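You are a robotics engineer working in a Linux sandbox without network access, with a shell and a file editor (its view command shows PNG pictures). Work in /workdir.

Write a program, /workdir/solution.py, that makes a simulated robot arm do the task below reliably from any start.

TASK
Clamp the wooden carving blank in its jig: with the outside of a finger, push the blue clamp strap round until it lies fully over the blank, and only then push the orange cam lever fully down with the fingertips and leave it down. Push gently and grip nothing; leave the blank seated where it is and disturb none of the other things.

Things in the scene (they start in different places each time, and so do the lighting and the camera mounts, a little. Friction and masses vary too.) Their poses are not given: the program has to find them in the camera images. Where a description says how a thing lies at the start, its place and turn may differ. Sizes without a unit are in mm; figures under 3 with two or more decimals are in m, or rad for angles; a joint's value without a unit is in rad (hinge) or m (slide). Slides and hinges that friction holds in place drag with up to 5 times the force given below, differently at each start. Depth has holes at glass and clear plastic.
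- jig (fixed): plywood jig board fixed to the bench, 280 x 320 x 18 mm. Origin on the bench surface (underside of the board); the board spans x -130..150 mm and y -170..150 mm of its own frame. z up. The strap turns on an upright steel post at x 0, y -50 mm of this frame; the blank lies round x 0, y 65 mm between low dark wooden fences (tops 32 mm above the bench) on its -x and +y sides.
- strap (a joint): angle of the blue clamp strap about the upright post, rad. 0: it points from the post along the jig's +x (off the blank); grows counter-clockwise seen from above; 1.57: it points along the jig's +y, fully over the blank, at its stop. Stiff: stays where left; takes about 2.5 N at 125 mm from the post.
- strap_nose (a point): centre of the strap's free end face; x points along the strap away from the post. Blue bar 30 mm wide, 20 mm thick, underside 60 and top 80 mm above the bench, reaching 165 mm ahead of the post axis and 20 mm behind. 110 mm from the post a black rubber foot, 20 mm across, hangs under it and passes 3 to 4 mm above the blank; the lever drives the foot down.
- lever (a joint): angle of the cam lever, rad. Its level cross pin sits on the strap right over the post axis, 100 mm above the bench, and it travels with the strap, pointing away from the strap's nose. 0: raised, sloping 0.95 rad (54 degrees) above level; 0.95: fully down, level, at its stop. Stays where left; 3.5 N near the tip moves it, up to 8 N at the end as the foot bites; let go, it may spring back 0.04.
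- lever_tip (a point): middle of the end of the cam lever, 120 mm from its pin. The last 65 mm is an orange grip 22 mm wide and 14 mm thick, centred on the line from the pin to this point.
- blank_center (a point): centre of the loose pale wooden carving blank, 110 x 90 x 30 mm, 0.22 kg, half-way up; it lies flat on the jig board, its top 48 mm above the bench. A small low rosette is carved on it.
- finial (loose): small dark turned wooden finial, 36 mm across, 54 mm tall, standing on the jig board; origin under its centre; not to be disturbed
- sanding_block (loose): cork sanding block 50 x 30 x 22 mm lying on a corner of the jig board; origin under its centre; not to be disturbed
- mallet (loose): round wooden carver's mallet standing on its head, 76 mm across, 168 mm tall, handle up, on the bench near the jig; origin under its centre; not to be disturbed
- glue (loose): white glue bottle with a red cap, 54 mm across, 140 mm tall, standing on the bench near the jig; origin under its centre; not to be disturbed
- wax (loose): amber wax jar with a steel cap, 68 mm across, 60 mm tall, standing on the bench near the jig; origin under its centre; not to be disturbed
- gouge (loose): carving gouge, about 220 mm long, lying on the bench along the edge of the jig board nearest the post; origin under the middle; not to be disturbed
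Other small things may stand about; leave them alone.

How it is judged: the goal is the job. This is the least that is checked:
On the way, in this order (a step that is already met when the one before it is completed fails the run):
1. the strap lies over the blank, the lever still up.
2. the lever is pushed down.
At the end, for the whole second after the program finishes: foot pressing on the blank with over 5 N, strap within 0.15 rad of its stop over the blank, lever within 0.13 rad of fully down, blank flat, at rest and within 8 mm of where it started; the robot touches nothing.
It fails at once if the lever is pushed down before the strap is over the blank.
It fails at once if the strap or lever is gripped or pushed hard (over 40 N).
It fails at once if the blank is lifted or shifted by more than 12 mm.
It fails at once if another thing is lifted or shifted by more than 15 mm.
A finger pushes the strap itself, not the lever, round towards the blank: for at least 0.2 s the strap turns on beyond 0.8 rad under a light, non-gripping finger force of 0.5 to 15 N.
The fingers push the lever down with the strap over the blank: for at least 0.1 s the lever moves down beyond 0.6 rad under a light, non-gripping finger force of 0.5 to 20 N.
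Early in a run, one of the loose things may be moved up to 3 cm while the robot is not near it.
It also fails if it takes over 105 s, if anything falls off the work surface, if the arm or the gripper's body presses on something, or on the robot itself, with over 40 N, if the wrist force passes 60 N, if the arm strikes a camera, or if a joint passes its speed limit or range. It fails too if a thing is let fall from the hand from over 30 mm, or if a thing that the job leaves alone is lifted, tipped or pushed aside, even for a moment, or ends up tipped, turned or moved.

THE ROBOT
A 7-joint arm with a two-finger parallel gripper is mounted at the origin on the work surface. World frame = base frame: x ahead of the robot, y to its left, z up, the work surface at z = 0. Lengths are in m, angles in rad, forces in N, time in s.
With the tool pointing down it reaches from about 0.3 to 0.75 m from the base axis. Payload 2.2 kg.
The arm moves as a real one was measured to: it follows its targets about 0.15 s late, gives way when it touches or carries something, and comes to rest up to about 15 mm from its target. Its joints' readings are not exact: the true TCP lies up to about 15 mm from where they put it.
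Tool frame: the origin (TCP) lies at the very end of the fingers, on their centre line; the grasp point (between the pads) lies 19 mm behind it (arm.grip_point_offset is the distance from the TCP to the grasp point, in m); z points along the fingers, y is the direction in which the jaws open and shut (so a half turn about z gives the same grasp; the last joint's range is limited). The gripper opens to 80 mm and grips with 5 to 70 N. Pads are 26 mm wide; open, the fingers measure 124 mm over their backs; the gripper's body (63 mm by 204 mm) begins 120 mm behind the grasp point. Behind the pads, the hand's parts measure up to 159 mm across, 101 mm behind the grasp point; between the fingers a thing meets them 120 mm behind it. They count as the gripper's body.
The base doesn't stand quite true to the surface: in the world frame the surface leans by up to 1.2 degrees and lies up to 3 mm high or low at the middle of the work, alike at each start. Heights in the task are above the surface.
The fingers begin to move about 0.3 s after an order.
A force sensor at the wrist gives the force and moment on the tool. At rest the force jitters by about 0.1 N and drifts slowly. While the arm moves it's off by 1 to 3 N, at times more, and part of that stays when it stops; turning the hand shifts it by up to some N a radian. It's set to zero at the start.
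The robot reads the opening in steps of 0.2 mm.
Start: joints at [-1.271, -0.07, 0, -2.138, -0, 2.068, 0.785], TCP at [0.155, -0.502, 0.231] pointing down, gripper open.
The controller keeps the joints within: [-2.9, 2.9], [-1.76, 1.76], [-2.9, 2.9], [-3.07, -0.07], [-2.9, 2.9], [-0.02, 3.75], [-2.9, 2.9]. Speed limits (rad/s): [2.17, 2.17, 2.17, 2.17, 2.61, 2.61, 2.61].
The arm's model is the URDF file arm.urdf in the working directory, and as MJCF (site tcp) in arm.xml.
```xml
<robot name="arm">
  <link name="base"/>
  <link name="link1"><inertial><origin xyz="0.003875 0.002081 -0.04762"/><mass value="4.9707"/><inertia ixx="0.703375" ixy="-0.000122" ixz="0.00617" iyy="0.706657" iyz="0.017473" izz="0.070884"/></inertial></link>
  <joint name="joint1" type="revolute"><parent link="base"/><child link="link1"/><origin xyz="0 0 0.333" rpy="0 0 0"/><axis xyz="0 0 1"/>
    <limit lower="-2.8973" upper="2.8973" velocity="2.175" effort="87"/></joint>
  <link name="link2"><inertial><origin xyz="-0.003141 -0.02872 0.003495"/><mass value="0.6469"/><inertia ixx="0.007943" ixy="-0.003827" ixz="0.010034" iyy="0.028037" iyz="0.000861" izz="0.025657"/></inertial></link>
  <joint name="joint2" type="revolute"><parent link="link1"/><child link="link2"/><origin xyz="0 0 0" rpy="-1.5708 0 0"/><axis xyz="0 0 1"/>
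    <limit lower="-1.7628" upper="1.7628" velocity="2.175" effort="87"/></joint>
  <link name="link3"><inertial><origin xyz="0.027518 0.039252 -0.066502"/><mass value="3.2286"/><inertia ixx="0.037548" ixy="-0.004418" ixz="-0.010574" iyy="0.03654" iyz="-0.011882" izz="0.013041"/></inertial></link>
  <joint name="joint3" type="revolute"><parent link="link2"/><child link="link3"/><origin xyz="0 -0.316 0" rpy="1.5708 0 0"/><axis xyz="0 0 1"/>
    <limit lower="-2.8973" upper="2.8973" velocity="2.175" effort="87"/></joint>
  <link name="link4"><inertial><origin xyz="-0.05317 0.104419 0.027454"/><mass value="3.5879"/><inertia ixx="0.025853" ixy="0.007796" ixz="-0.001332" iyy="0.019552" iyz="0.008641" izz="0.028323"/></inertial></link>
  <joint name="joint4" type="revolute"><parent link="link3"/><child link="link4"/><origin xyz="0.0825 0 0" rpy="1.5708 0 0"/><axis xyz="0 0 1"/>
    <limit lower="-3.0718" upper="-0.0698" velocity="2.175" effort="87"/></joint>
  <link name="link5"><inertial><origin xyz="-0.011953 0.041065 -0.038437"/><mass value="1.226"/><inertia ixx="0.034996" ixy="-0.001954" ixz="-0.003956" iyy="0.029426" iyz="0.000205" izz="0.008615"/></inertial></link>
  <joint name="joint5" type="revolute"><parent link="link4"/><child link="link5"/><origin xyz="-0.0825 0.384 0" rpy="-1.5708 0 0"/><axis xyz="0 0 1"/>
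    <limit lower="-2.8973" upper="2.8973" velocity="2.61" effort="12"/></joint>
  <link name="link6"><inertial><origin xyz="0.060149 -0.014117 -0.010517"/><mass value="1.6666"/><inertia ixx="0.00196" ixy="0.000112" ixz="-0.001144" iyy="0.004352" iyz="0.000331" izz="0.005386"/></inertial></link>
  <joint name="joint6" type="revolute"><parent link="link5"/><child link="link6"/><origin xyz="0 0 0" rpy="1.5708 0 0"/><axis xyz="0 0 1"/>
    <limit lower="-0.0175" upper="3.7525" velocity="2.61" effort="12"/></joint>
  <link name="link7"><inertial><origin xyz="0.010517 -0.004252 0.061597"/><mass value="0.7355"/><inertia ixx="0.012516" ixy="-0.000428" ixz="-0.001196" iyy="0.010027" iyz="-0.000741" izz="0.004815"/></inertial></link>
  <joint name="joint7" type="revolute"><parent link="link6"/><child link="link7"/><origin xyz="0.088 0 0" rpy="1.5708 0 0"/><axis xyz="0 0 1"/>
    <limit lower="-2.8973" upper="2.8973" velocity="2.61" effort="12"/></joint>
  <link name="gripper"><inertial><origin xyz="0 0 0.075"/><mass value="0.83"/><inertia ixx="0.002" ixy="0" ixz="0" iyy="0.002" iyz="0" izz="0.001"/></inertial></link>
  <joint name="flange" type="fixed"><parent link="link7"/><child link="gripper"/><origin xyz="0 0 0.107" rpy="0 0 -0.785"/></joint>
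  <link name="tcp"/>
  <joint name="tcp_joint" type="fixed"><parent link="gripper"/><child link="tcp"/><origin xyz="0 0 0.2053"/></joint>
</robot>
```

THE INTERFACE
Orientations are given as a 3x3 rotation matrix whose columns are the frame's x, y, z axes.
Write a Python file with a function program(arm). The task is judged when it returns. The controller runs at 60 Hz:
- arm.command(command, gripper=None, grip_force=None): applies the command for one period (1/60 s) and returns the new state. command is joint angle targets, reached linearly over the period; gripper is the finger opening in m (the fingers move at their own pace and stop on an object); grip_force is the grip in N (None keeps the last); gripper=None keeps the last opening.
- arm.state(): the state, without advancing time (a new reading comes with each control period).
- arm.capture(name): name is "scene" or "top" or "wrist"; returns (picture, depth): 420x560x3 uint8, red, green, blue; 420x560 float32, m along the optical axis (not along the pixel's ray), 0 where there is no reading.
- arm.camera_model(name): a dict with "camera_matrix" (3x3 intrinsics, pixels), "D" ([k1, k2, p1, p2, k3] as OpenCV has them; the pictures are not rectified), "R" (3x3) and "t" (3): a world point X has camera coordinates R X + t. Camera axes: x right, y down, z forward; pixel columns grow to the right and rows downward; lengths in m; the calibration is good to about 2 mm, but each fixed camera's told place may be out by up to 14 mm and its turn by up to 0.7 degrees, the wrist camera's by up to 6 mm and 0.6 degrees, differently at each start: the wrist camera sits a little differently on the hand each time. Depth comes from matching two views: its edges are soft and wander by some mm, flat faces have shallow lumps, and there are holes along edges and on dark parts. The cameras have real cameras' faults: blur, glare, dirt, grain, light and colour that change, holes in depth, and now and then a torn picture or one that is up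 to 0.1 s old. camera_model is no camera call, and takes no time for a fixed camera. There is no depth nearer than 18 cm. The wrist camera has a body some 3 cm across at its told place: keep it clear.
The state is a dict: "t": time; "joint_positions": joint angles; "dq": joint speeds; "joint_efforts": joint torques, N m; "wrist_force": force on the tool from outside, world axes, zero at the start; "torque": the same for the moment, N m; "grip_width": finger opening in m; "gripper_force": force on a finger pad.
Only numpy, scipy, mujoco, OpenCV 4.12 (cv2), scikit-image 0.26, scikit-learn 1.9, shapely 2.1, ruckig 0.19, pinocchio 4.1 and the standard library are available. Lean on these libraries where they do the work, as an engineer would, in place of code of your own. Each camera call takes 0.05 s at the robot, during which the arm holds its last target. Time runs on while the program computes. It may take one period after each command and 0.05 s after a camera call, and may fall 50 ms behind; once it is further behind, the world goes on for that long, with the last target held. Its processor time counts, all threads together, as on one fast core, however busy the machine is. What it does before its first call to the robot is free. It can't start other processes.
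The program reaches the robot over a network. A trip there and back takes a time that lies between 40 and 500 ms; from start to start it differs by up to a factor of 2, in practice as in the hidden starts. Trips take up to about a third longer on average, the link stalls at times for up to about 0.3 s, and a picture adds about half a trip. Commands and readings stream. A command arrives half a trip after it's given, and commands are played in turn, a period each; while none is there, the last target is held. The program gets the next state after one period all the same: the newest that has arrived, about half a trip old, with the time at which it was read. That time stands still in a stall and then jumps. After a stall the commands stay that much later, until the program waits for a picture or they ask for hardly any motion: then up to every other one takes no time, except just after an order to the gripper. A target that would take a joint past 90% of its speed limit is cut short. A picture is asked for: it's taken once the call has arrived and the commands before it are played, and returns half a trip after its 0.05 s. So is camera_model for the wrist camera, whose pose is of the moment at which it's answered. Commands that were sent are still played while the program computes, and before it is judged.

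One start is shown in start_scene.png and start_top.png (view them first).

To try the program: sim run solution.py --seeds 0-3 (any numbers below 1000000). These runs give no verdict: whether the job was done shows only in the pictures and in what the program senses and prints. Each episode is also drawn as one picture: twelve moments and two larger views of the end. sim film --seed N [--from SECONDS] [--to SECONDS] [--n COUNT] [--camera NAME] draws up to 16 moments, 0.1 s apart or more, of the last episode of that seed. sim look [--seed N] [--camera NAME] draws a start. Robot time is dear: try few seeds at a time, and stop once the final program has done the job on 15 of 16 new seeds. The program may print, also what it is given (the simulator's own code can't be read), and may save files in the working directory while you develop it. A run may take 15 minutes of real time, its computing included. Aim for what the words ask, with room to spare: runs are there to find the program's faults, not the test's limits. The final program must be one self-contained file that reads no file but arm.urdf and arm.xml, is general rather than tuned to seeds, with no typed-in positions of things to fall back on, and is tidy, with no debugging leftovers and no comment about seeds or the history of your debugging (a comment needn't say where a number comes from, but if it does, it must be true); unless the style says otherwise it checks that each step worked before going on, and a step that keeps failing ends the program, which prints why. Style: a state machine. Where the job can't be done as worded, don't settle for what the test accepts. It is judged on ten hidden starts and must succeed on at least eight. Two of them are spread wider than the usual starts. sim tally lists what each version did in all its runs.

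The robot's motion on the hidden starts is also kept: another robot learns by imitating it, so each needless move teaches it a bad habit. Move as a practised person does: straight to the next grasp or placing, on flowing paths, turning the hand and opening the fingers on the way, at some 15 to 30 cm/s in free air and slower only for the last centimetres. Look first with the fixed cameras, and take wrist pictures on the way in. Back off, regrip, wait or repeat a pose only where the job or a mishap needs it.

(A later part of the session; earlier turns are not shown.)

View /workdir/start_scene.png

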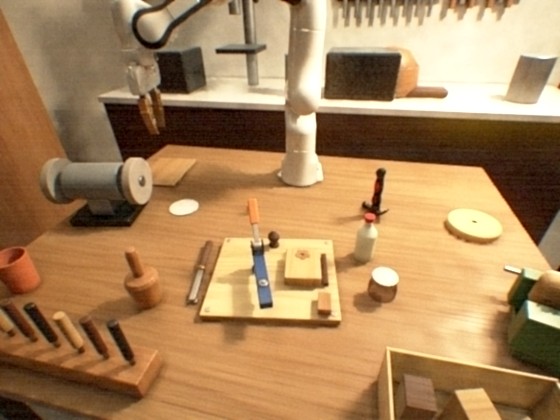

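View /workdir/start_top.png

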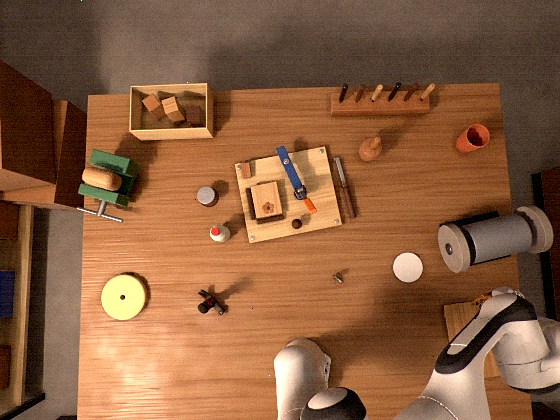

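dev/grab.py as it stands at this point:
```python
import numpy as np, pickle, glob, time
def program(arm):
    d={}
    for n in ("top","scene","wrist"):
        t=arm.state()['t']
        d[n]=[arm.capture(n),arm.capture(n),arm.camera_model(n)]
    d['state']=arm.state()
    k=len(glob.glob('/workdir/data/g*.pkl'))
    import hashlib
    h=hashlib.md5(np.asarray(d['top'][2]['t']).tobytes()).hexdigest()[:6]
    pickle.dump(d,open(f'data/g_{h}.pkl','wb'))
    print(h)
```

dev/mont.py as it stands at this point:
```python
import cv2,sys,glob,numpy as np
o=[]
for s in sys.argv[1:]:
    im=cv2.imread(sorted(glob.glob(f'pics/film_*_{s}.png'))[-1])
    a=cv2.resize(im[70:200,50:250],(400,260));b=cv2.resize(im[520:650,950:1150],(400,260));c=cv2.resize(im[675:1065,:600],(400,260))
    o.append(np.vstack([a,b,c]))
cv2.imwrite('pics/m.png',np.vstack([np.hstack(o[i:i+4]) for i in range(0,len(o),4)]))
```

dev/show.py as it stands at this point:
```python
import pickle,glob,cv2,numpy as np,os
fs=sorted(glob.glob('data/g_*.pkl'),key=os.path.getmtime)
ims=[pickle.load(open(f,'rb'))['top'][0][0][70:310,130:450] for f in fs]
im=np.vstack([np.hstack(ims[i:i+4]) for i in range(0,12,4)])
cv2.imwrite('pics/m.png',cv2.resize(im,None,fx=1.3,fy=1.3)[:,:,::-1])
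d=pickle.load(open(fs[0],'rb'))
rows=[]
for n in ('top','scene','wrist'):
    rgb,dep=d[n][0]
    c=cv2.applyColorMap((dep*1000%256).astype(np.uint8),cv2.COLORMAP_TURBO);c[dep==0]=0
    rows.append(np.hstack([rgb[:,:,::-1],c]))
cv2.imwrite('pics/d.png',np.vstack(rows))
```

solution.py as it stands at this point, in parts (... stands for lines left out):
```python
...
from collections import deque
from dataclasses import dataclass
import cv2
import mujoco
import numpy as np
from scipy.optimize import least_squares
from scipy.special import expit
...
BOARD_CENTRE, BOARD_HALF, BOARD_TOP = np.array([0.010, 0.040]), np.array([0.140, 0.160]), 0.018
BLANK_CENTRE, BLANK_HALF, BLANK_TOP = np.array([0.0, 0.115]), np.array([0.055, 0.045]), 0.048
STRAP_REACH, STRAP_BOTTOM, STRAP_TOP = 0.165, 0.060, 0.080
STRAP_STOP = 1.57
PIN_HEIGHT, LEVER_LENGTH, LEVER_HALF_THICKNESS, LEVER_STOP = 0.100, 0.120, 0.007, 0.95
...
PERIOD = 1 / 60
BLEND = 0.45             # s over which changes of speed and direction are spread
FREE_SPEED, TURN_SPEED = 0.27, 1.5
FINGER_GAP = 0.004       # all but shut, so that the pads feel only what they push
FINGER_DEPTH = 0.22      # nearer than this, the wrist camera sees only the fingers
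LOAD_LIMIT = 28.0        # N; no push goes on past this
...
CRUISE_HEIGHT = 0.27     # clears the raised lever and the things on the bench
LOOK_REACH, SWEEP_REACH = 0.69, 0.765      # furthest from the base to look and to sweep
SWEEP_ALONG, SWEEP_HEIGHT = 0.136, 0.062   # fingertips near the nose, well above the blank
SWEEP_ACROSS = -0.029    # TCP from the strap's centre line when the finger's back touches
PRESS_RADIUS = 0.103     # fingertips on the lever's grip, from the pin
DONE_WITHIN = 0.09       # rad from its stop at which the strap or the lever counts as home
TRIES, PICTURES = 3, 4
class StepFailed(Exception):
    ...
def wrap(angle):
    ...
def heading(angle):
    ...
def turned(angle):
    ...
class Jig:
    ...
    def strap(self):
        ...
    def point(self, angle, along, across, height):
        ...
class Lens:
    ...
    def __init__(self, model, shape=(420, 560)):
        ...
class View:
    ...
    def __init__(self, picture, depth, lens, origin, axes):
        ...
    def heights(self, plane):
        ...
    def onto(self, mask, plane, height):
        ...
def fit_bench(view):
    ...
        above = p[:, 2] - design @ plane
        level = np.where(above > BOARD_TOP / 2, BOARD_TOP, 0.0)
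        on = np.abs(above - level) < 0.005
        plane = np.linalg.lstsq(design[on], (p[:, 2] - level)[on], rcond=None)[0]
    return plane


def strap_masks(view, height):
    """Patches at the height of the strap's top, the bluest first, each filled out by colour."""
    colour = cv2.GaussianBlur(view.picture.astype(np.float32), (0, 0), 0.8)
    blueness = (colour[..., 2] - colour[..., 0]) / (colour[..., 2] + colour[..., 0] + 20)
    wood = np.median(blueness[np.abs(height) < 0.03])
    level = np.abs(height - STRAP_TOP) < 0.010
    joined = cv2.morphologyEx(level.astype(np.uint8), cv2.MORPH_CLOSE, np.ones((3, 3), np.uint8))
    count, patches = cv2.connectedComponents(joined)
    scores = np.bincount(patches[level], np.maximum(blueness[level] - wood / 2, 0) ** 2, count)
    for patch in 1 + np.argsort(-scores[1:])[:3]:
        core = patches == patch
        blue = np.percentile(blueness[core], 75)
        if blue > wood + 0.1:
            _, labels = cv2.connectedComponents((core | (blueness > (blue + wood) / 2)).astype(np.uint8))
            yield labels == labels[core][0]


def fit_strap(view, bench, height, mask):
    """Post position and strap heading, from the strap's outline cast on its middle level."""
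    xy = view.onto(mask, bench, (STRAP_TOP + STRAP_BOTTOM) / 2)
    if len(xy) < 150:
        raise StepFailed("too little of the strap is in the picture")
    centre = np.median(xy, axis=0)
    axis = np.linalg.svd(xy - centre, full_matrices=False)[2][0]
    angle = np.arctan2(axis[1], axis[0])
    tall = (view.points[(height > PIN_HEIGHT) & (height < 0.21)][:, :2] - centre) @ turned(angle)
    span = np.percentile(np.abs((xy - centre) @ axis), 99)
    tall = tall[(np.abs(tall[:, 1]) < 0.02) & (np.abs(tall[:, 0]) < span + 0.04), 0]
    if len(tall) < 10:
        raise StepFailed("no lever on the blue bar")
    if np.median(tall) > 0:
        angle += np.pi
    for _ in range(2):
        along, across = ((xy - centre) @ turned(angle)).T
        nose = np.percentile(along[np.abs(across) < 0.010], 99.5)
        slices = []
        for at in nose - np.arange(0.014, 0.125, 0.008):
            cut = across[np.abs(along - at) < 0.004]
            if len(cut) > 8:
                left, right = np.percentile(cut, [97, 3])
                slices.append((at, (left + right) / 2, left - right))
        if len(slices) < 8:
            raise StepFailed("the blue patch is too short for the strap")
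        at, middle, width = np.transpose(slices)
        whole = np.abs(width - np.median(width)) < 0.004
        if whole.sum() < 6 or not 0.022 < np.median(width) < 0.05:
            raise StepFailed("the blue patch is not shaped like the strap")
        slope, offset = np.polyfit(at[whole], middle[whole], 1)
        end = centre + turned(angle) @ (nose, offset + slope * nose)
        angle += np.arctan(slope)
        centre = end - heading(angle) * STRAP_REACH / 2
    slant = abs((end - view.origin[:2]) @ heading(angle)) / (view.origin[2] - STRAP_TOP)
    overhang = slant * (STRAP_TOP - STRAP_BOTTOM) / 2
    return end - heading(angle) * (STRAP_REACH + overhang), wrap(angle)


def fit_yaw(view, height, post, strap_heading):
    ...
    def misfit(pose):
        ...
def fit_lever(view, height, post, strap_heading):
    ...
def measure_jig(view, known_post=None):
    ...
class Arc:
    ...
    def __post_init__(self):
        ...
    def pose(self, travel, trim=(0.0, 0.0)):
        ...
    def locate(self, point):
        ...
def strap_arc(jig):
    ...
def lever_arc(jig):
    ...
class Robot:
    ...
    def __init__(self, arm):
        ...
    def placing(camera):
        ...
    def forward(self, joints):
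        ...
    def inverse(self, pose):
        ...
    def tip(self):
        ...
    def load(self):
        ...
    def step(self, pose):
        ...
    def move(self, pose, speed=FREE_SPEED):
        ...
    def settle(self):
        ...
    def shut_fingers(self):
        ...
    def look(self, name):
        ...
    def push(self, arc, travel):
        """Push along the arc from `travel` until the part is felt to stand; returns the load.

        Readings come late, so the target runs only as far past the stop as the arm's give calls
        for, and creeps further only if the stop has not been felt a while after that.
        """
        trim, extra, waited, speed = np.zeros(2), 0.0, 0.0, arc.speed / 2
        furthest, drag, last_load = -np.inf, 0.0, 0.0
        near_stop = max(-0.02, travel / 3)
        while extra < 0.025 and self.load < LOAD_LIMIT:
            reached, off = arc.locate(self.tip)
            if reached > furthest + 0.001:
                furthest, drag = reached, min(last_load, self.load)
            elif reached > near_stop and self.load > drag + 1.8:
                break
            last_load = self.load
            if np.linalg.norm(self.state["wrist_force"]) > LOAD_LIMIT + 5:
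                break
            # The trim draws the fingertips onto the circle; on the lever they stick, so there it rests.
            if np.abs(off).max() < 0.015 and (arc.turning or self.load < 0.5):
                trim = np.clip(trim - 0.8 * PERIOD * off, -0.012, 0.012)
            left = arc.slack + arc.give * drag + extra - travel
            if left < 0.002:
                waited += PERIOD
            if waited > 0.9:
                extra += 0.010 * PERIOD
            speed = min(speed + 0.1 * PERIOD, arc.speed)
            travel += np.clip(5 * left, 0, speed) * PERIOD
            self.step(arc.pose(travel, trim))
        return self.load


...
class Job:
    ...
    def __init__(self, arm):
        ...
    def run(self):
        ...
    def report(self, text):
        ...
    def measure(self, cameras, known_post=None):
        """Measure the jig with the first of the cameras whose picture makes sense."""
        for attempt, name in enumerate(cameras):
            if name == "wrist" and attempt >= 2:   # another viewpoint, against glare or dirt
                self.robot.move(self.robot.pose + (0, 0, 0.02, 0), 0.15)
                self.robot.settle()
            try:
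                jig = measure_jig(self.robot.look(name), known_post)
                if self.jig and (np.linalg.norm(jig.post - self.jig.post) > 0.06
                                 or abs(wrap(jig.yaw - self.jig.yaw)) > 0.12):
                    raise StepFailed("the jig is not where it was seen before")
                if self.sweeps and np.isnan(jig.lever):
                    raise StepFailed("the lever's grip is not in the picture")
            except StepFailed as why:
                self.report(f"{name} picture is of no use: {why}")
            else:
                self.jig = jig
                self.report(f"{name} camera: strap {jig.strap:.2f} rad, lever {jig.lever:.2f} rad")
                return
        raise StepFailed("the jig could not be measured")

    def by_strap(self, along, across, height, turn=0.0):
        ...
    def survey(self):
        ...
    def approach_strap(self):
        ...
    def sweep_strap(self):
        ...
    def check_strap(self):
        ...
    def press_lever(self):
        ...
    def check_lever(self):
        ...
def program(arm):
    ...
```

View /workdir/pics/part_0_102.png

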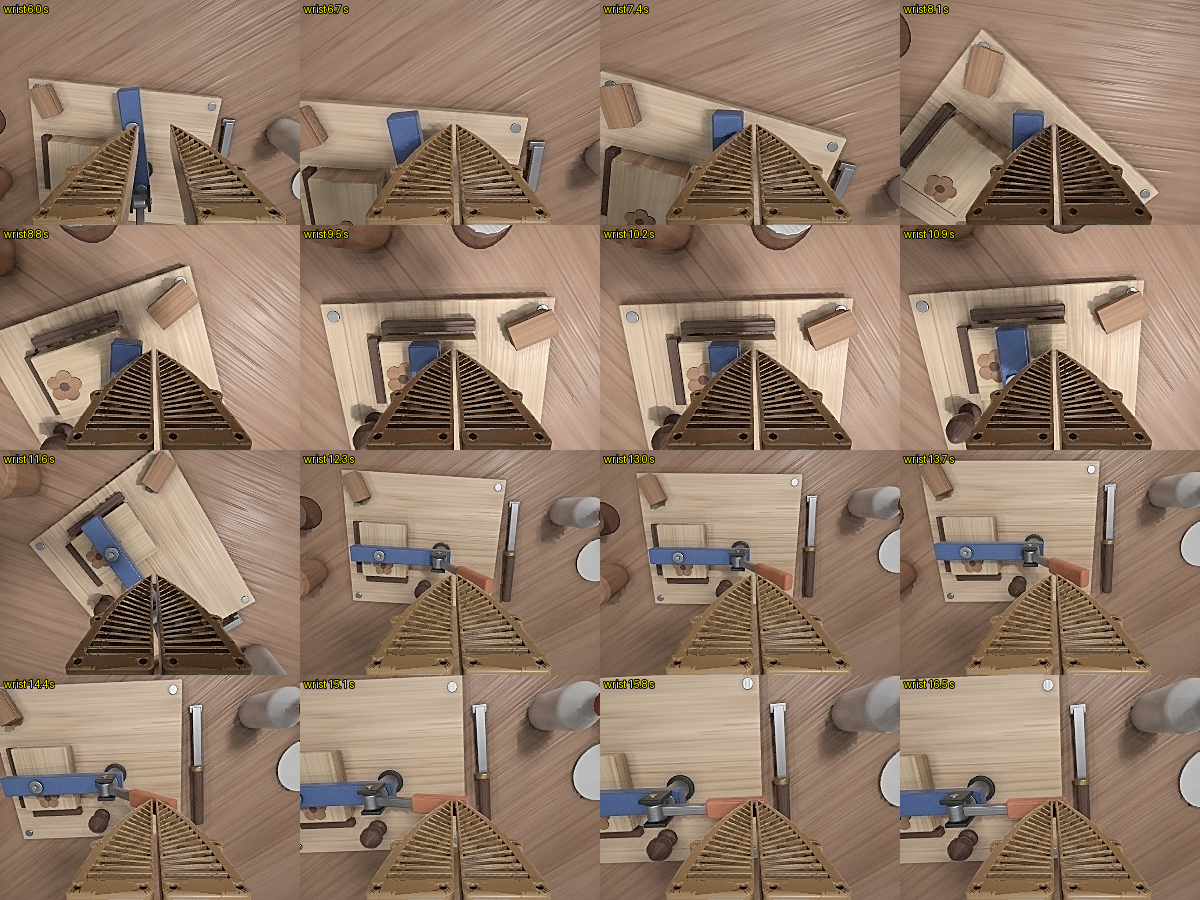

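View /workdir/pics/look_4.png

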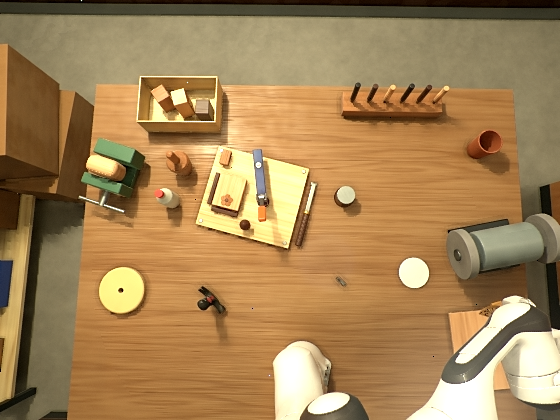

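```bash
cd /workdir; sim run dev/grab.py --seeds 105 | tee /tmp/o; h=$(grep -E '^    [0-9a-f]{6}$' /tmp/o | tr -d ' '); cat > dev/dbg2.py <<'E'
import sys,pickle;sys.path.insert(0,'.')
src=open('solution.py').read().replace("        whole = np.abs","        print(np.round(width*1e3))\n        whole = np.abs")
exec(src)
d=pickle.load(open(f'data/g_{sys.argv[1]}.pkl','rb'));c=d['top'][2]
for k in (0,1):
    try: print(measure_jig(View(*d['top'][k],Lens(c),-c['R'].T@c['t'],c['R'].T)))
    except StepFailed as e: print(e)
E
python3 dev/dbg2.py $h
```

```text
seed 105: ran (5.07 s)
  peaks (forces smoothed over 0.04 s; joint_speed as a share of its limit): {'wrist_N': 0.06, 'joint_speed': 0.0}
  printed:
    cc8a5e
1 run
[ 95.  98. 100.  88.  73.  58.  48.  36.  33.  36.  34.  34.  36.  35.]
[ 87.  89.  17.  13.  45.  58. 103. 128. 140. 157. 162. 163.  24.  21.]
the blue patch is not shaped like the strap
[ 87.  89.  16.  14.  46.  58. 101. 129. 137. 154. 163. 160.  24.  21.]
no lever on the blue bar
```

```bash
cd /workdir; cp solution.py dev/old.py; python3 - <<'E'
s=open('solution.py').read()
a=s.index("def strap_masks");b=s.index("def fit_strap")
s=s[:a]+'''def grown(mask, pixels):
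    return cv2.dilate(mask.astype(np.uint8), np.ones((2 * pixels + 1,) * 2, np.uint8)) > 0


def strap_masks(view, height):
    """Patches at the height of the strap's top, the bluest first.

    Colour fills out each patch where depth is soft or missing, but not where it is plainly low.
    """
    colour = cv2.GaussianBlur(view.picture.astype(np.float32), (0, 0), 0.8)
    blueness = (colour[..., 2] - colour[..., 0]) / (colour[..., 2] + colour[..., 0] + 20)
    low = height < (BLANK_TOP + STRAP_BOTTOM) / 2
    maybe_strap = grown(~low, 1)
    wood = np.median(blueness[np.abs(height) < 0.03])
    level = np.abs(height - STRAP_TOP) < 0.010
    joined = cv2.morphologyEx(level.astype(np.uint8), cv2.MORPH_CLOSE, np.ones((3, 3), np.uint8))
    count, patches = cv2.connectedComponents(joined)
    scores = np.bincount(patches[level], np.maximum(blueness[level] - wood / 2, 0) ** 2, count)
    for patch in 1 + np.argsort(-scores[1:])[:4]:
        core = patches == patch
        around = blueness[grown(core, 8) & low]
        blue, ground = np.percentile(blueness[core], 75), np.median(around) if len(around) else wood
        filled = core
        if blue > ground + 0.08:
            filled = core | (maybe_strap & (blueness > (blue + ground) / 2))
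        _, labels = cv2.connectedComponents(filled.astype(np.uint8))
        yield labels == labels[core][0]


'''+s[b:]
s=s.replace('''            # The trim draws the fingertips onto the circle; on the lever they stick, so there it rests.
''','''            # The trim draws the fingertips onto the circle, except while they stick to the lever.
''')
s=s.replace('''                self.report(f"{name} camera: strap {jig.strap:.2f} rad, lever {jig.lever:.2f} rad")
''','''                lever = "out of view" if np.isnan(jig.lever) else f"{jig.lever:.2f} rad"
                self.report(f"{name} camera: strap {jig.strap:.2f} rad, lever {lever}")
''')
open('solution.py','w').write(s)
E
cat > dev/t3.py <<'E'
import sys,pickle,glob;sys.path[:0]=['.','dev']
import solution as N, old as O, numpy as np, cv2,collections
V=[]
for f in glob.glob('data/g_*.pkl'):
    d=pickle.load(open(f,'rb'))
    for n in('top','scene'):
        c=d[n][2];V.append((n,N.View(*d[n][0],N.Lens(c),*N.Robot.placing(c)),None))
for f in glob.glob('data/r_*.pkl'):
    post=None
    for k,(n,dd,s) in enumerate(pickle.load(open(f,'rb'))[1][1:]):
        v=N.View.__new__(N.View);v.__dict__=dd;V.append((f'wrist{k}',v,post if k==2 else None))
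        if k==1: post=O.measure_jig(v).post
rng=np.random.default_rng(0)
deg={'plain':lambda p:p,'over':lambda p:p*2.+30,'warm':lambda p:p*[1.6,1.3,.95]+20,'cool':lambda p:p*[.8,1,1.4],'dark':lambda p:p*.25+rng.normal(0,5,p.shape),'grey':lambda p:p*.15+p.mean(2,keepdims=True)*.85}
for name,g in deg.items():
  for M in(O,N):
    fail=collections.Counter();err=collections.defaultdict(list)
    for n,v,post in V:
        try: ref=O.measure_jig(v,post)
        except O.StepFailed: ref=N.measure_jig(v,post)
        w=N.View.__new__(N.View);w.__dict__=dict(v.__dict__,picture=np.clip(g(v.picture.astype(float)),0,255).astype(np.uint8))
        try: j=M.measure_jig(w,post);err[n[:5]].append((np.linalg.norm(j.post-ref.post)*1e3,abs(j.strap-ref.strap)))
        except M.StepFailed: fail[n]+=1
    print(name,M.__name__,dict(fail),{k:np.max(e,0).round(3).tolist() for k,e in err.items()})
print(len(V))
E
OMP_NUM_THREADS=1 python3 dev/t3.py
```

```text
plain old {'top': 1} {'scene': [0.0, 0.0], 'top': [0.0, 0.0], 'wrist': [0.0, 0.0]}
plain solution {} {'top': [1.213, 0.012], 'scene': [6.844, 0.014], 'wrist': [0.808, 0.007]}
over old {'top': 8, 'scene': 11, 'wrist1': 1, 'wrist2': 1} {'scene': [3.406, 0.023], 'top': [1.488, 0.005], 'wrist': [0.964, 0.014]}
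over solution {'top': 3} {'scene': [14.497, 0.083], 'top': [8.189, 0.035], 'wrist': [0.88, 0.005]}
warm old {'top': 3, 'scene': 10, 'wrist0': 1} {'top': [1.943, 0.011], 'scene': [8.24, 0.021], 'wrist': [0.574, 0.007]}
warm solution {'top': 1} {'top': [3.241, 0.016], 'scene': [8.985, 0.045], 'wrist': [0.851, 0.009]}
cool old {'top': 1, 'scene': 1} {'scene': [2.962, 0.028], 'top': [1.796, 0.01], 'wrist': [0.794, 0.006]}
cool solution {} {'top': [1.362, 0.013], 'scene': [7.104, 0.014], 'wrist': [0.728, 0.005]}
dark old {'top': 1} {'scene': [10.442, 0.048], 'top': [2.645, 0.014], 'wrist': [0.698, 0.007]}
dark solution {} {'top': [1.629, 0.011], 'scene': [4.719, 0.018], 'wrist': [0.83, 0.007]}
grey old {'top': 6, 'scene': 13, 'wrist0': 6, 'wrist1': 6, 'wrist2': 6} {'top': [0.708, 0.01]}
grey solution {'top': 3} {'scene': [9.272, 0.043], 'top': [1.377, 0.013], 'wrist': [1.567, 0.019]}
44
```

```bash
cd /workdir; sim run solution.py --seeds 2000-2007 | grep -v drawn; python3 dev/mont.py $(seq 2000 2007)
```

View /workdir/pics/m.png

```text
seed 2000: ran (18.72 s, 0.22 s of it while the program computed)
  peaks (forces smoothed over 0.04 s; joint_speed as a share of its limit): {'wrist_N': 12.67, 'joint_speed': 0.46}
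  printed:
      0.9 s  top camera: strap 0.18 rad, lever 0.15 rad
      4.9 s  wrist camera: strap 0.17 rad, lever 0.12 rad
      9.3 s  strap pushed, 13 N at the end
     12.1 s  wrist camera: strap 1.56 rad, lever 0.09 rad
     15.3 s  lever pushed, 10 N at the end
     17.2 s  wrist camera: strap 1.57 rad, lever 0.94 rad
    done: the strap is over the blank and the lever is down
seed 2001: ran (20.04 s, 0.36 s of it while the program computed)
  peaks (forces smoothed over 0.04 s; joint_speed as a share of its limit): {'wrist_N': 13.12, 'joint_speed': 0.46}
  printed:
      1.2 s  top camera: strap 0.08 rad, lever 0.04 rad
      5.6 s  wrist camera: strap 0.07 rad, lever 0.01 rad
     10.2 s  strap pushed, 8 N at the end
     13.3 s  wrist camera: strap 1.57 rad, lever -0.01 rad
     16.5 s  lever pushed, 8 N at the end
     18.5 s  wrist camera: strap 1.56 rad, lever 0.93 rad
    done: the strap is over the blank and the lever is down
seed 2002: ran (19.24 s, 0.38 s of it while the program computed)
  peaks (forces smoothed over 0.04 s; joint_speed as a share of its limit): {'wrist_N': 16.04, 'joint_speed': 0.47}
  printed:
      0.9 s  top camera: strap 0.21 rad, lever 0.18 rad
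      5.1 s  wrist camera: strap 0.21 rad, lever 0.16 rad
      9.7 s  strap pushed, 7 N at the end
     12.7 s  wrist camera: strap 1.57 rad, lever 0.13 rad
     15.7 s  lever pushed, 16 N at the end
     17.6 s  wrist camera: strap 1.56 rad, lever 0.94 rad
    done: the strap is over the blank and the lever is down
seed 2003: ran (17.82 s, 0.42 s of it while the program computed)
  peaks (forces smoothed over 0.04 s; joint_speed as a share of its limit): {'wrist_N': 18.66, 'joint_speed': 0.46}
  printed:
      0.8 s  top camera: strap 0.51 rad, lever 0.14 rad
      5.0 s  wrist camera: strap 0.50 rad, lever 0.14 rad
      8.9 s  strap pushed, 16 N at the end
     11.6 s  wrist camera: strap 1.57 rad, lever 0.12 rad
     14.4 s  lever pushed, 15 N at the end
     16.3 s  wrist camera: strap 1.57 rad, lever 0.94 rad
    done: the strap is over the blank and the lever is down
seed 2004: ran (18.33 s, 0.35 s of it while the program computed)
  peaks (forces smoothed over 0.04 s; joint_speed as a share of its limit): {'wrist_N': 16.89, 'joint_speed': 0.46}
  printed:
      0.8 s  top camera: strap 0.09 rad, lever 0.13 rad
      5.2 s  wrist camera: strap 0.08 rad, lever 0.10 rad
      9.6 s  strap pushed, 8 N at the end
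     12.3 s  wrist camera: strap 1.55 rad, lever 0.07 rad
     15.2 s  lever pushed, 20 N at the end
     16.8 s  wrist camera: strap 1.57 rad, lever 0.93 rad
    done: the strap is over the blank and the lever is down
seed 2005: ran (18.95 s, 0.28 s of it while the program computed)
  peaks (forces smoothed over 0.04 s; joint_speed as a share of its limit): {'wrist_N': 15.05, 'joint_speed': 0.46}
  printed:
      0.7 s  top camera: strap 0.11 rad, lever 0.10 rad
      5.1 s  wrist camera: strap 0.10 rad, lever 0.12 rad
      9.9 s  strap pushed, 12 N at the end
     12.7 s  wrist camera: strap 1.56 rad, lever 0.09 rad
     15.6 s  lever pushed, 8 N at the end
     17.4 s  wrist camera: strap 1.56 rad, lever 0.94 rad
    done: the strap is over the blank and the lever is down
seed 2006: ran (18.72 s, 0.3 s of it while the program computed)
  peaks (forces smoothed over 0.04 s; joint_speed as a share of its limit): {'wrist_N': 14.06, 'joint_speed': 0.48}
  printed:
      0.6 s  top camera: strap 0.14 rad, lever 0.18 rad
      5.2 s  wrist camera: strap 0.15 rad, lever out of view
      9.7 s  strap pushed, 11 N at the end
     12.3 s  wrist camera: strap 1.56 rad, lever 0.14 rad
     15.4 s  lever pushed, 12 N at the end
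     17.3 s  wrist camera: strap 1.56 rad, lever 0.94 rad
    done: the strap is over the blank and the lever is down
seed 2007: ran (17.57 s, 0.34 s of it while the program computed)
  peaks (forces smoothed over 0.04 s; joint_speed as a share of its limit): {'wrist_N': 15.65, 'joint_speed': 0.48}
  printed:
      0.7 s  top camera: strap 0.18 rad, lever 0.03 rad
      4.4 s  wrist camera: strap 0.18 rad, lever 0.02 rad
      8.8 s  strap pushed, 17 N at the end
     11.5 s  wrist camera: strap 1.56 rad, lever -0.00 rad
     14.3 s  lever pushed, 12 N at the end
     16.1 s  wrist camera: strap 1.57 rad, lever 0.93 rad
    done: the strap is over the blank and the lever is down
8 run
```

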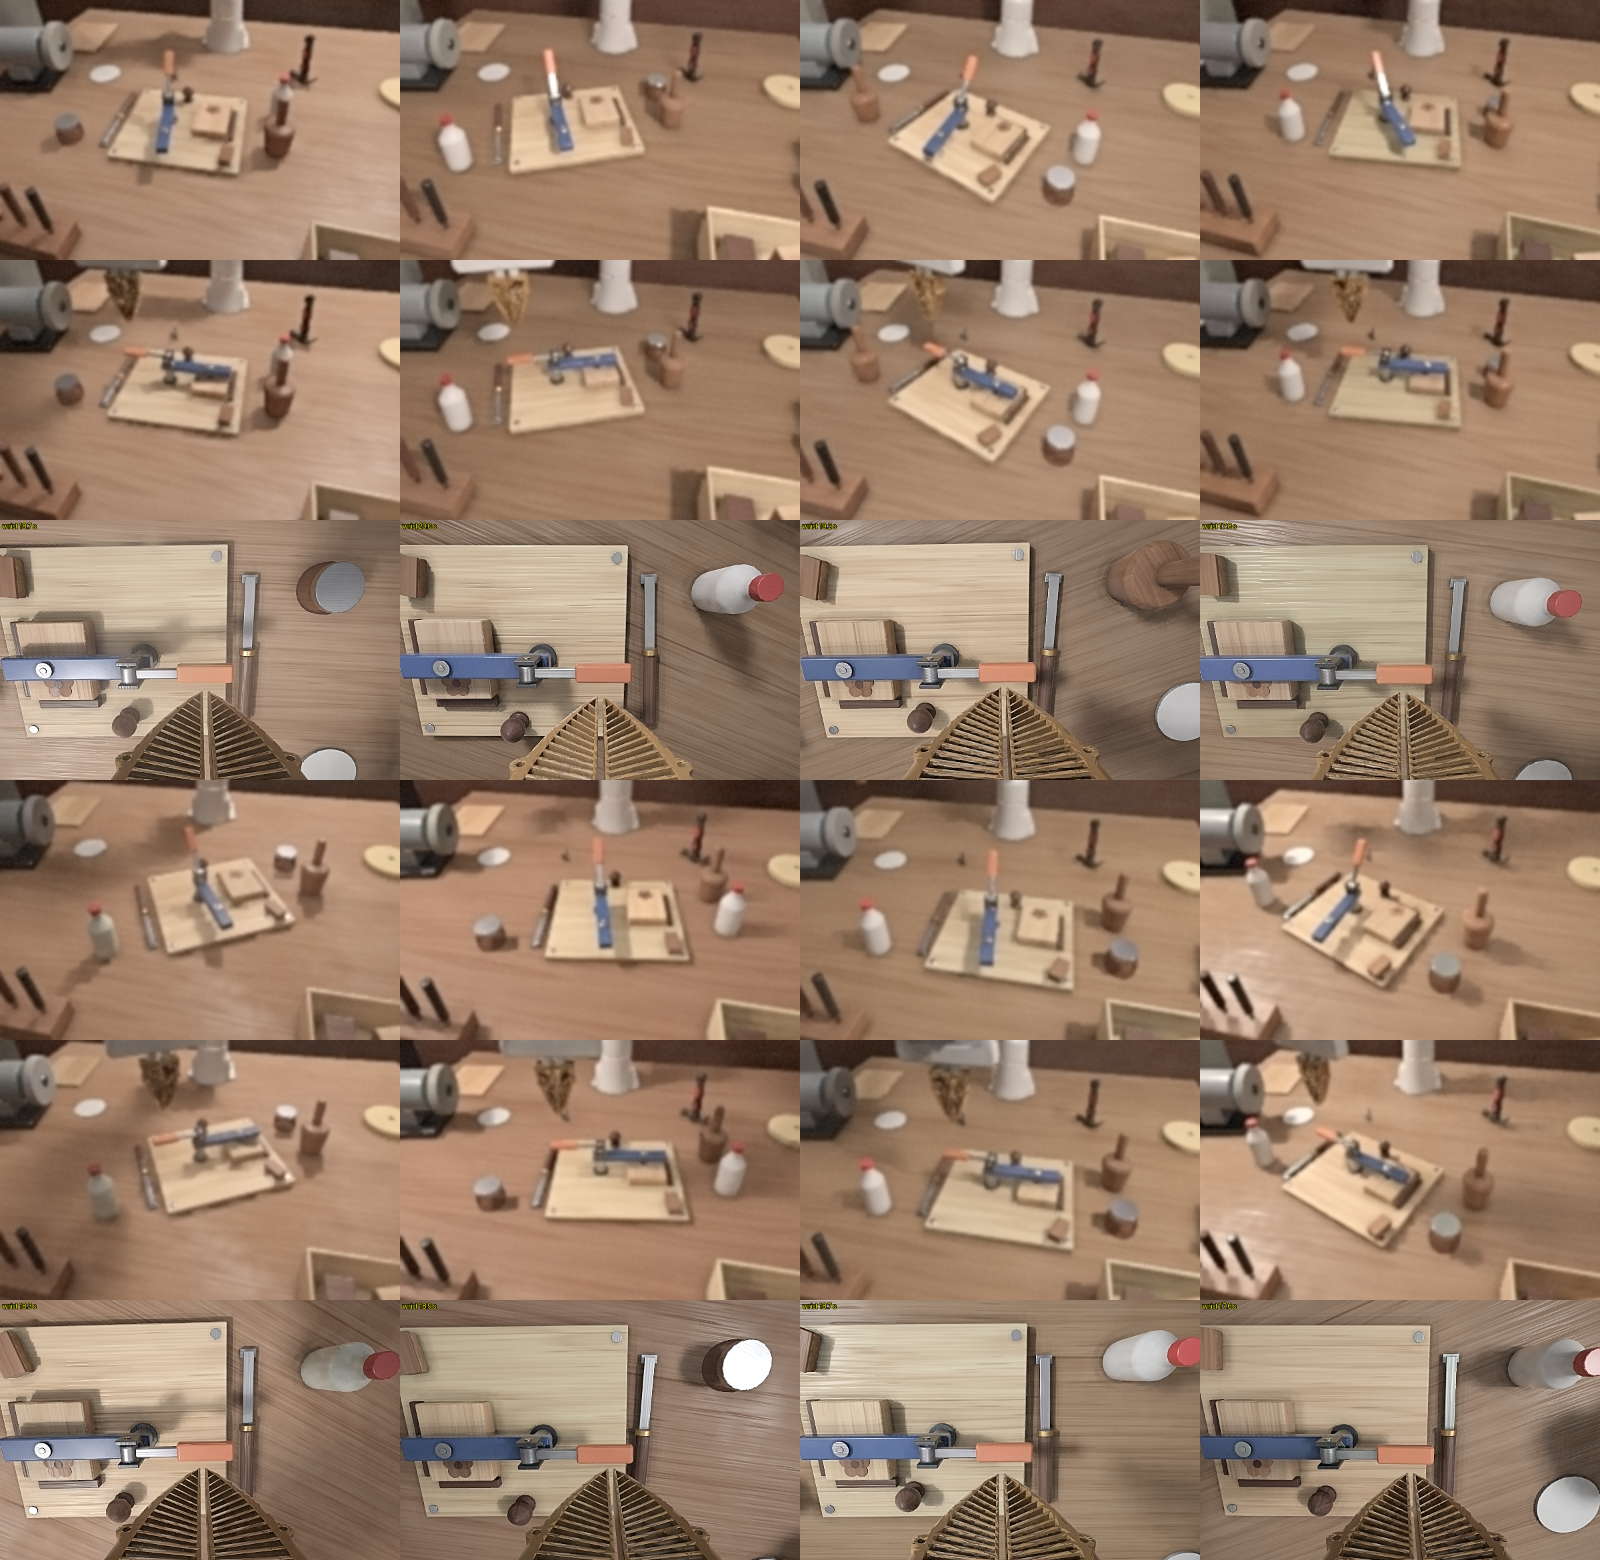

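```bash
cd /workdir; sim run solution.py --seeds 2008-2015 | grep -v drawn; python3 dev/mont.py $(seq 2008 2015); sim tally
```

View /workdir/pics/m.png

```text
seed 2008: ran (18.51 s, 0.56 s of it while the program computed)
  peaks (forces smoothed over 0.04 s; joint_speed as a share of its limit): {'wrist_N': 12.02, 'joint_speed': 0.48}
  printed:
      0.9 s  top camera: strap 0.16 rad, lever 0.01 rad
      5.1 s  wrist camera: strap 0.16 rad, lever 0.02 rad
      9.4 s  strap pushed, 9 N at the end
     12.2 s  wrist camera: strap 1.56 rad, lever -0.03 rad
     15.3 s  lever pushed, 10 N at the end
     17.0 s  wrist camera: strap 1.55 rad, lever 0.94 rad
    done: the strap is over the blank and the lever is down
seed 2009: ran (18.97 s, 0.75 s of it while the program computed)
  peaks (forces smoothed over 0.04 s; joint_speed as a share of its limit): {'wrist_N': 12.03, 'joint_speed': 0.46}
  printed:
      1.2 s  top camera: strap 0.52 rad, lever 0.08 rad
      5.7 s  wrist camera: strap 0.53 rad, lever 0.06 rad
      9.7 s  strap pushed, 6 N at the end
     12.4 s  wrist camera: strap 1.57 rad, lever 0.04 rad
     15.6 s  lever pushed, 10 N at the end
     17.4 s  wrist camera: strap 1.56 rad, lever 0.94 rad
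    done: the strap is over the blank and the lever is down
seed 2010: ran (18.86 s, 0.83 s of it while the program computed)
  peaks (forces smoothed over 0.04 s; joint_speed as a share of its limit): {'wrist_N': 16.36, 'joint_speed': 0.49}
  printed:
      1.3 s  top camera: strap 0.42 rad, lever 0.12 rad
      5.2 s  wrist camera: strap 0.43 rad, lever 0.12 rad
      9.4 s  strap pushed, 7 N at the end
     12.2 s  wrist camera: strap 1.57 rad, lever 0.10 rad
     15.3 s  lever pushed, 15 N at the end
     17.2 s  wrist camera: strap 1.56 rad, lever 0.94 rad
    done: the strap is over the blank and the lever is down
seed 2011: ran (19.13 s, 0.54 s of it while the program computed)
  peaks (forces smoothed over 0.04 s; joint_speed as a share of its limit): {'wrist_N': 16.4, 'joint_speed': 0.46}
  printed:
      1.2 s  top camera: strap 0.50 rad, lever 0.11 rad
      5.3 s  wrist camera: strap 0.52 rad, lever 0.08 rad
      9.5 s  strap pushed, 13 N at the end
     12.4 s  wrist camera: strap 1.56 rad, lever 0.06 rad
     15.4 s  lever pushed, 12 N at the end
     17.5 s  wrist camera: strap 1.56 rad, lever 0.93 rad
    done: the strap is over the blank and the lever is down
seed 2012: ran (18.32 s, 0.2 s of it while the program computed)
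  peaks (forces smoothed over 0.04 s; joint_speed as a share of its limit): {'wrist_N': 12.99, 'joint_speed': 0.47}
  printed:
      0.7 s  top camera: strap 0.37 rad, lever 0.14 rad
      4.7 s  wrist camera: strap 0.38 rad, lever 0.12 rad
      8.8 s  strap pushed, 9 N at the end
     11.6 s  wrist camera: strap 1.57 rad, lever 0.10 rad
     15.0 s  lever pushed, 9 N at the end
     16.9 s  wrist camera: strap 1.56 rad, lever 0.93 rad
    done: the strap is over the blank and the lever is down
seed 2013: ran (18.94 s, 0.28 s of it while the program computed)
  peaks (forces smoothed over 0.04 s; joint_speed as a share of its limit): {'wrist_N': 15.22, 'joint_speed': 0.45}
  printed:
      0.9 s  top camera: strap 0.31 rad, lever 0.09 rad
      5.1 s  wrist camera: strap 0.33 rad, lever 0.05 rad
      9.5 s  strap pushed, 15 N at the end
     12.4 s  wrist camera: strap 1.57 rad, lever 0.02 rad
     15.4 s  lever pushed, 15 N at the end
     17.3 s  wrist camera: strap 1.57 rad, lever 0.94 rad
    done: the strap is over the blank and the lever is down
seed 2014: ran (18.97 s, 0.38 s of it while the program computed)
  peaks (forces smoothed over 0.04 s; joint_speed as a share of its limit): {'wrist_N': 16.46, 'joint_speed': 0.47}
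  printed:
      0.7 s  top camera: strap 0.25 rad, lever 0.06 rad
      5.5 s  wrist camera: strap 0.25 rad, lever 0.08 rad
     10.0 s  strap pushed, 11 N at the end
     12.8 s  wrist camera: strap 1.57 rad, lever 0.04 rad
     15.7 s  lever pushed, 15 N at the end
     17.4 s  wrist camera: strap 1.56 rad, lever 0.94 rad
    done: the strap is over the blank and the lever is down
seed 2015: ran (18.79 s, 0.4 s of it while the program computed)
  peaks (forces smoothed over 0.04 s; joint_speed as a share of its limit): {'wrist_N': 14.63, 'joint_speed': 0.47}
  printed:
      0.9 s  top camera: strap 0.45 rad, lever 0.23 rad
      5.6 s  wrist camera: strap 0.47 rad, lever out of view
      9.5 s  strap pushed, 12 N at the end
     12.3 s  wrist camera: strap 1.56 rad, lever 0.17 rad
     15.3 s  lever pushed, 12 N at the end
     17.2 s  wrist camera: strap 1.57 rad, lever 0.94 rad
    done: the strap is over the blank and the lever is down
8 run
version 1, dev/grab.py: 2 runs, on seeds 0-1; peak wrist force 0 N, highest fall 0 mm, largest shift of a thing to be left alone 0 mm
version 2, dev/grab.py: 11 runs, on seeds 2-11,105; peak wrist force 0 N, highest fall 0 mm, largest shift of a thing to be left alone 0 mm
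version 3, dev/exp.py: 2 runs, on seeds 0-1; peak wrist force 32 N, highest fall 0 mm, largest shift of a thing to be left alone 0 mm
version 4, dev/exp.py: 3 runs, on seeds 2-4; peak wrist force 21 N, highest fall 0 mm, largest shift of a thing to be left alone 0 mm
version 5, dev/exp.py: 3 runs, on seeds 5-7; peak wrist force 20 N, highest fall 0 mm, largest shift of a thing to be left alone 0 mm
version 6, dev/exp2.py: 1 runs, on seeds 8; peak wrist force 13 N, highest fall 0 mm, largest shift of a thing to be left alone 0 mm
version 7, solution.py: 8 runs, on seeds 100-107; peak wrist force 21 N, highest fall 0 mm, largest shift of a thing to be left alone 0 mm
version 8, solution.py as it stands: 16 runs, on seeds 2000-2015; peak wrist force 19 N, highest fall 0 mm, largest shift of a thing to be left alone 0 mm
```

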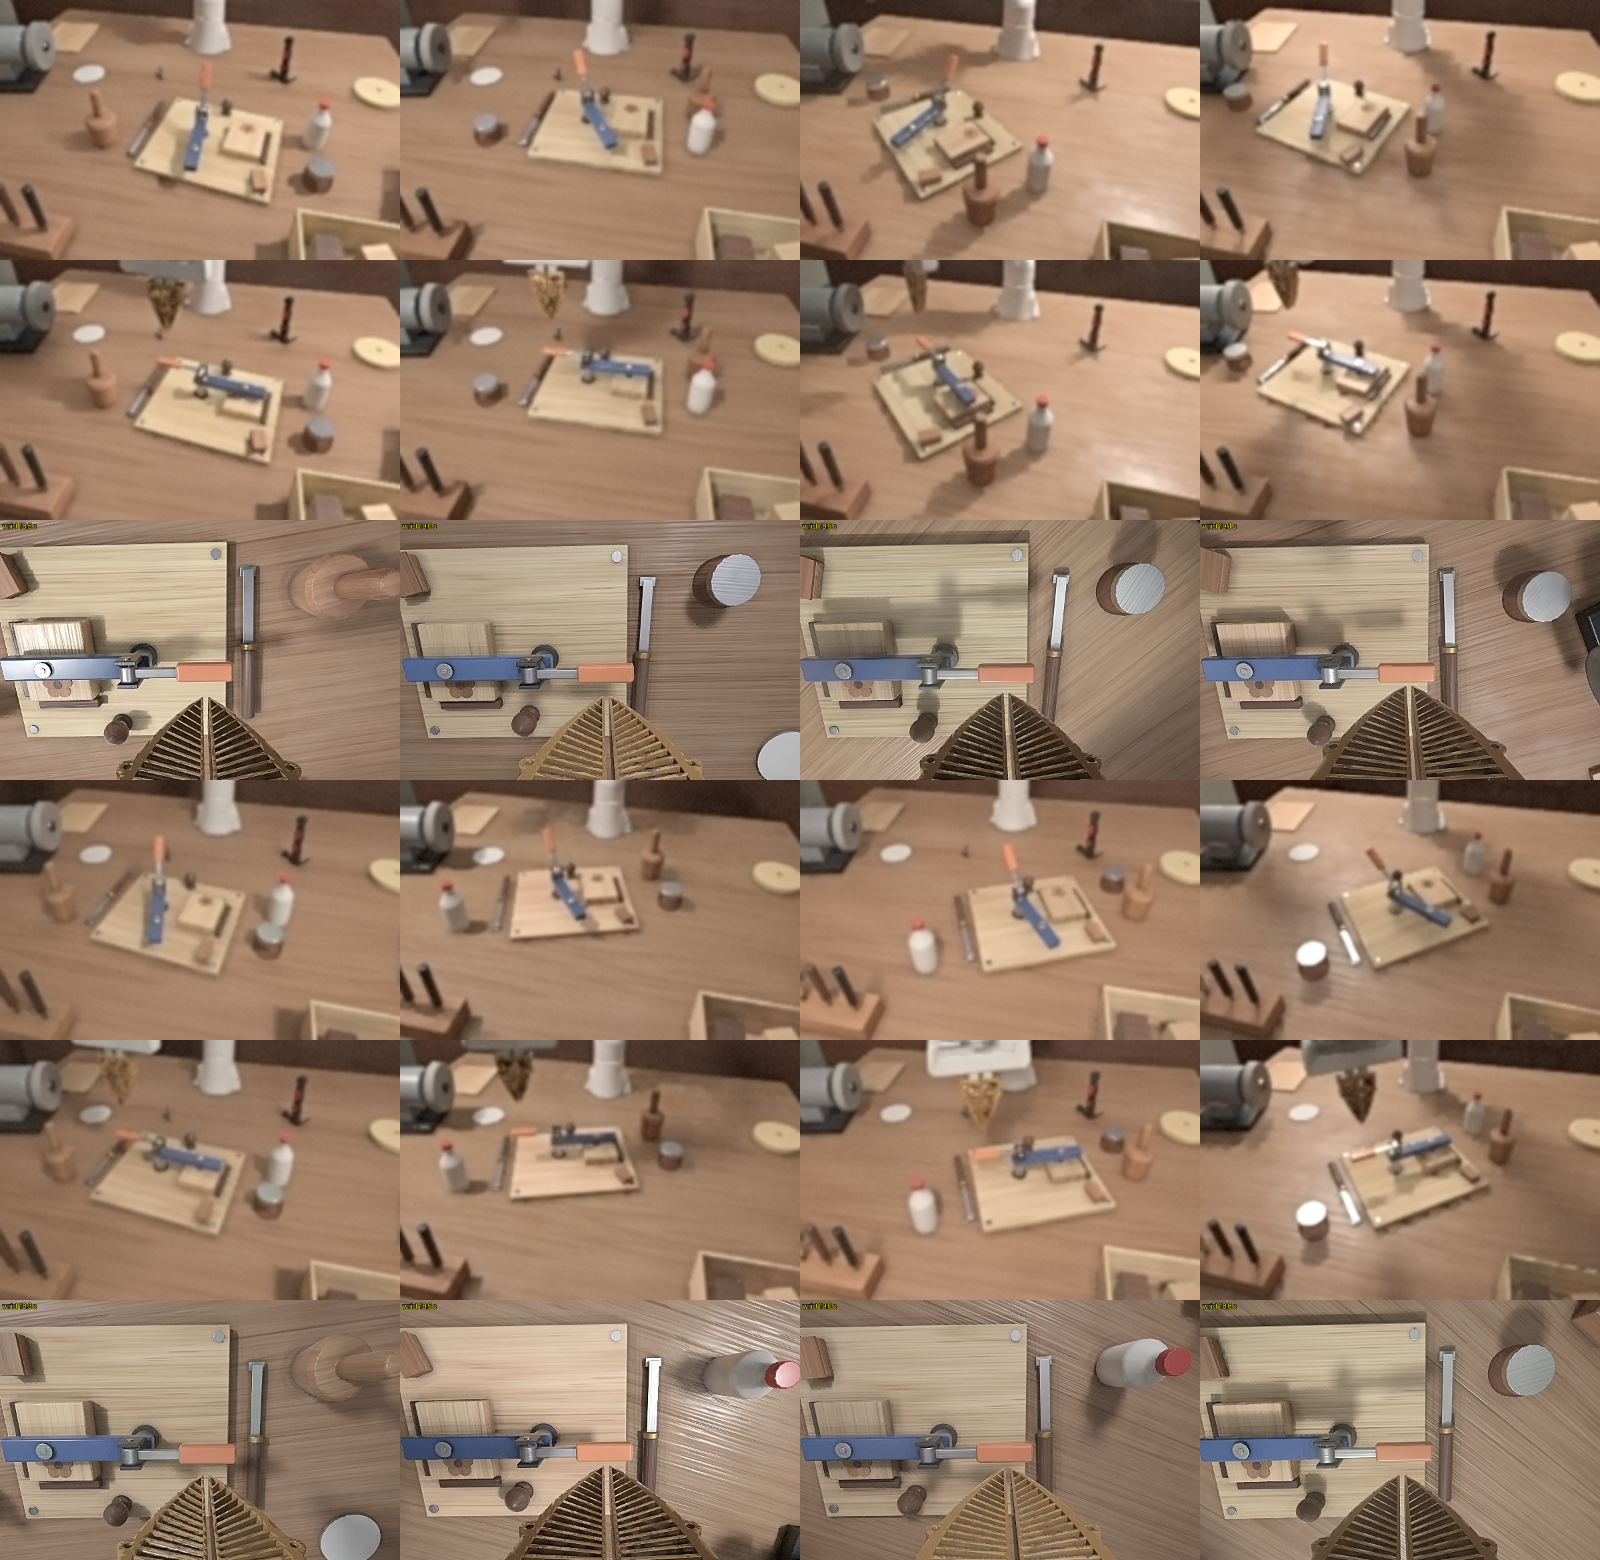

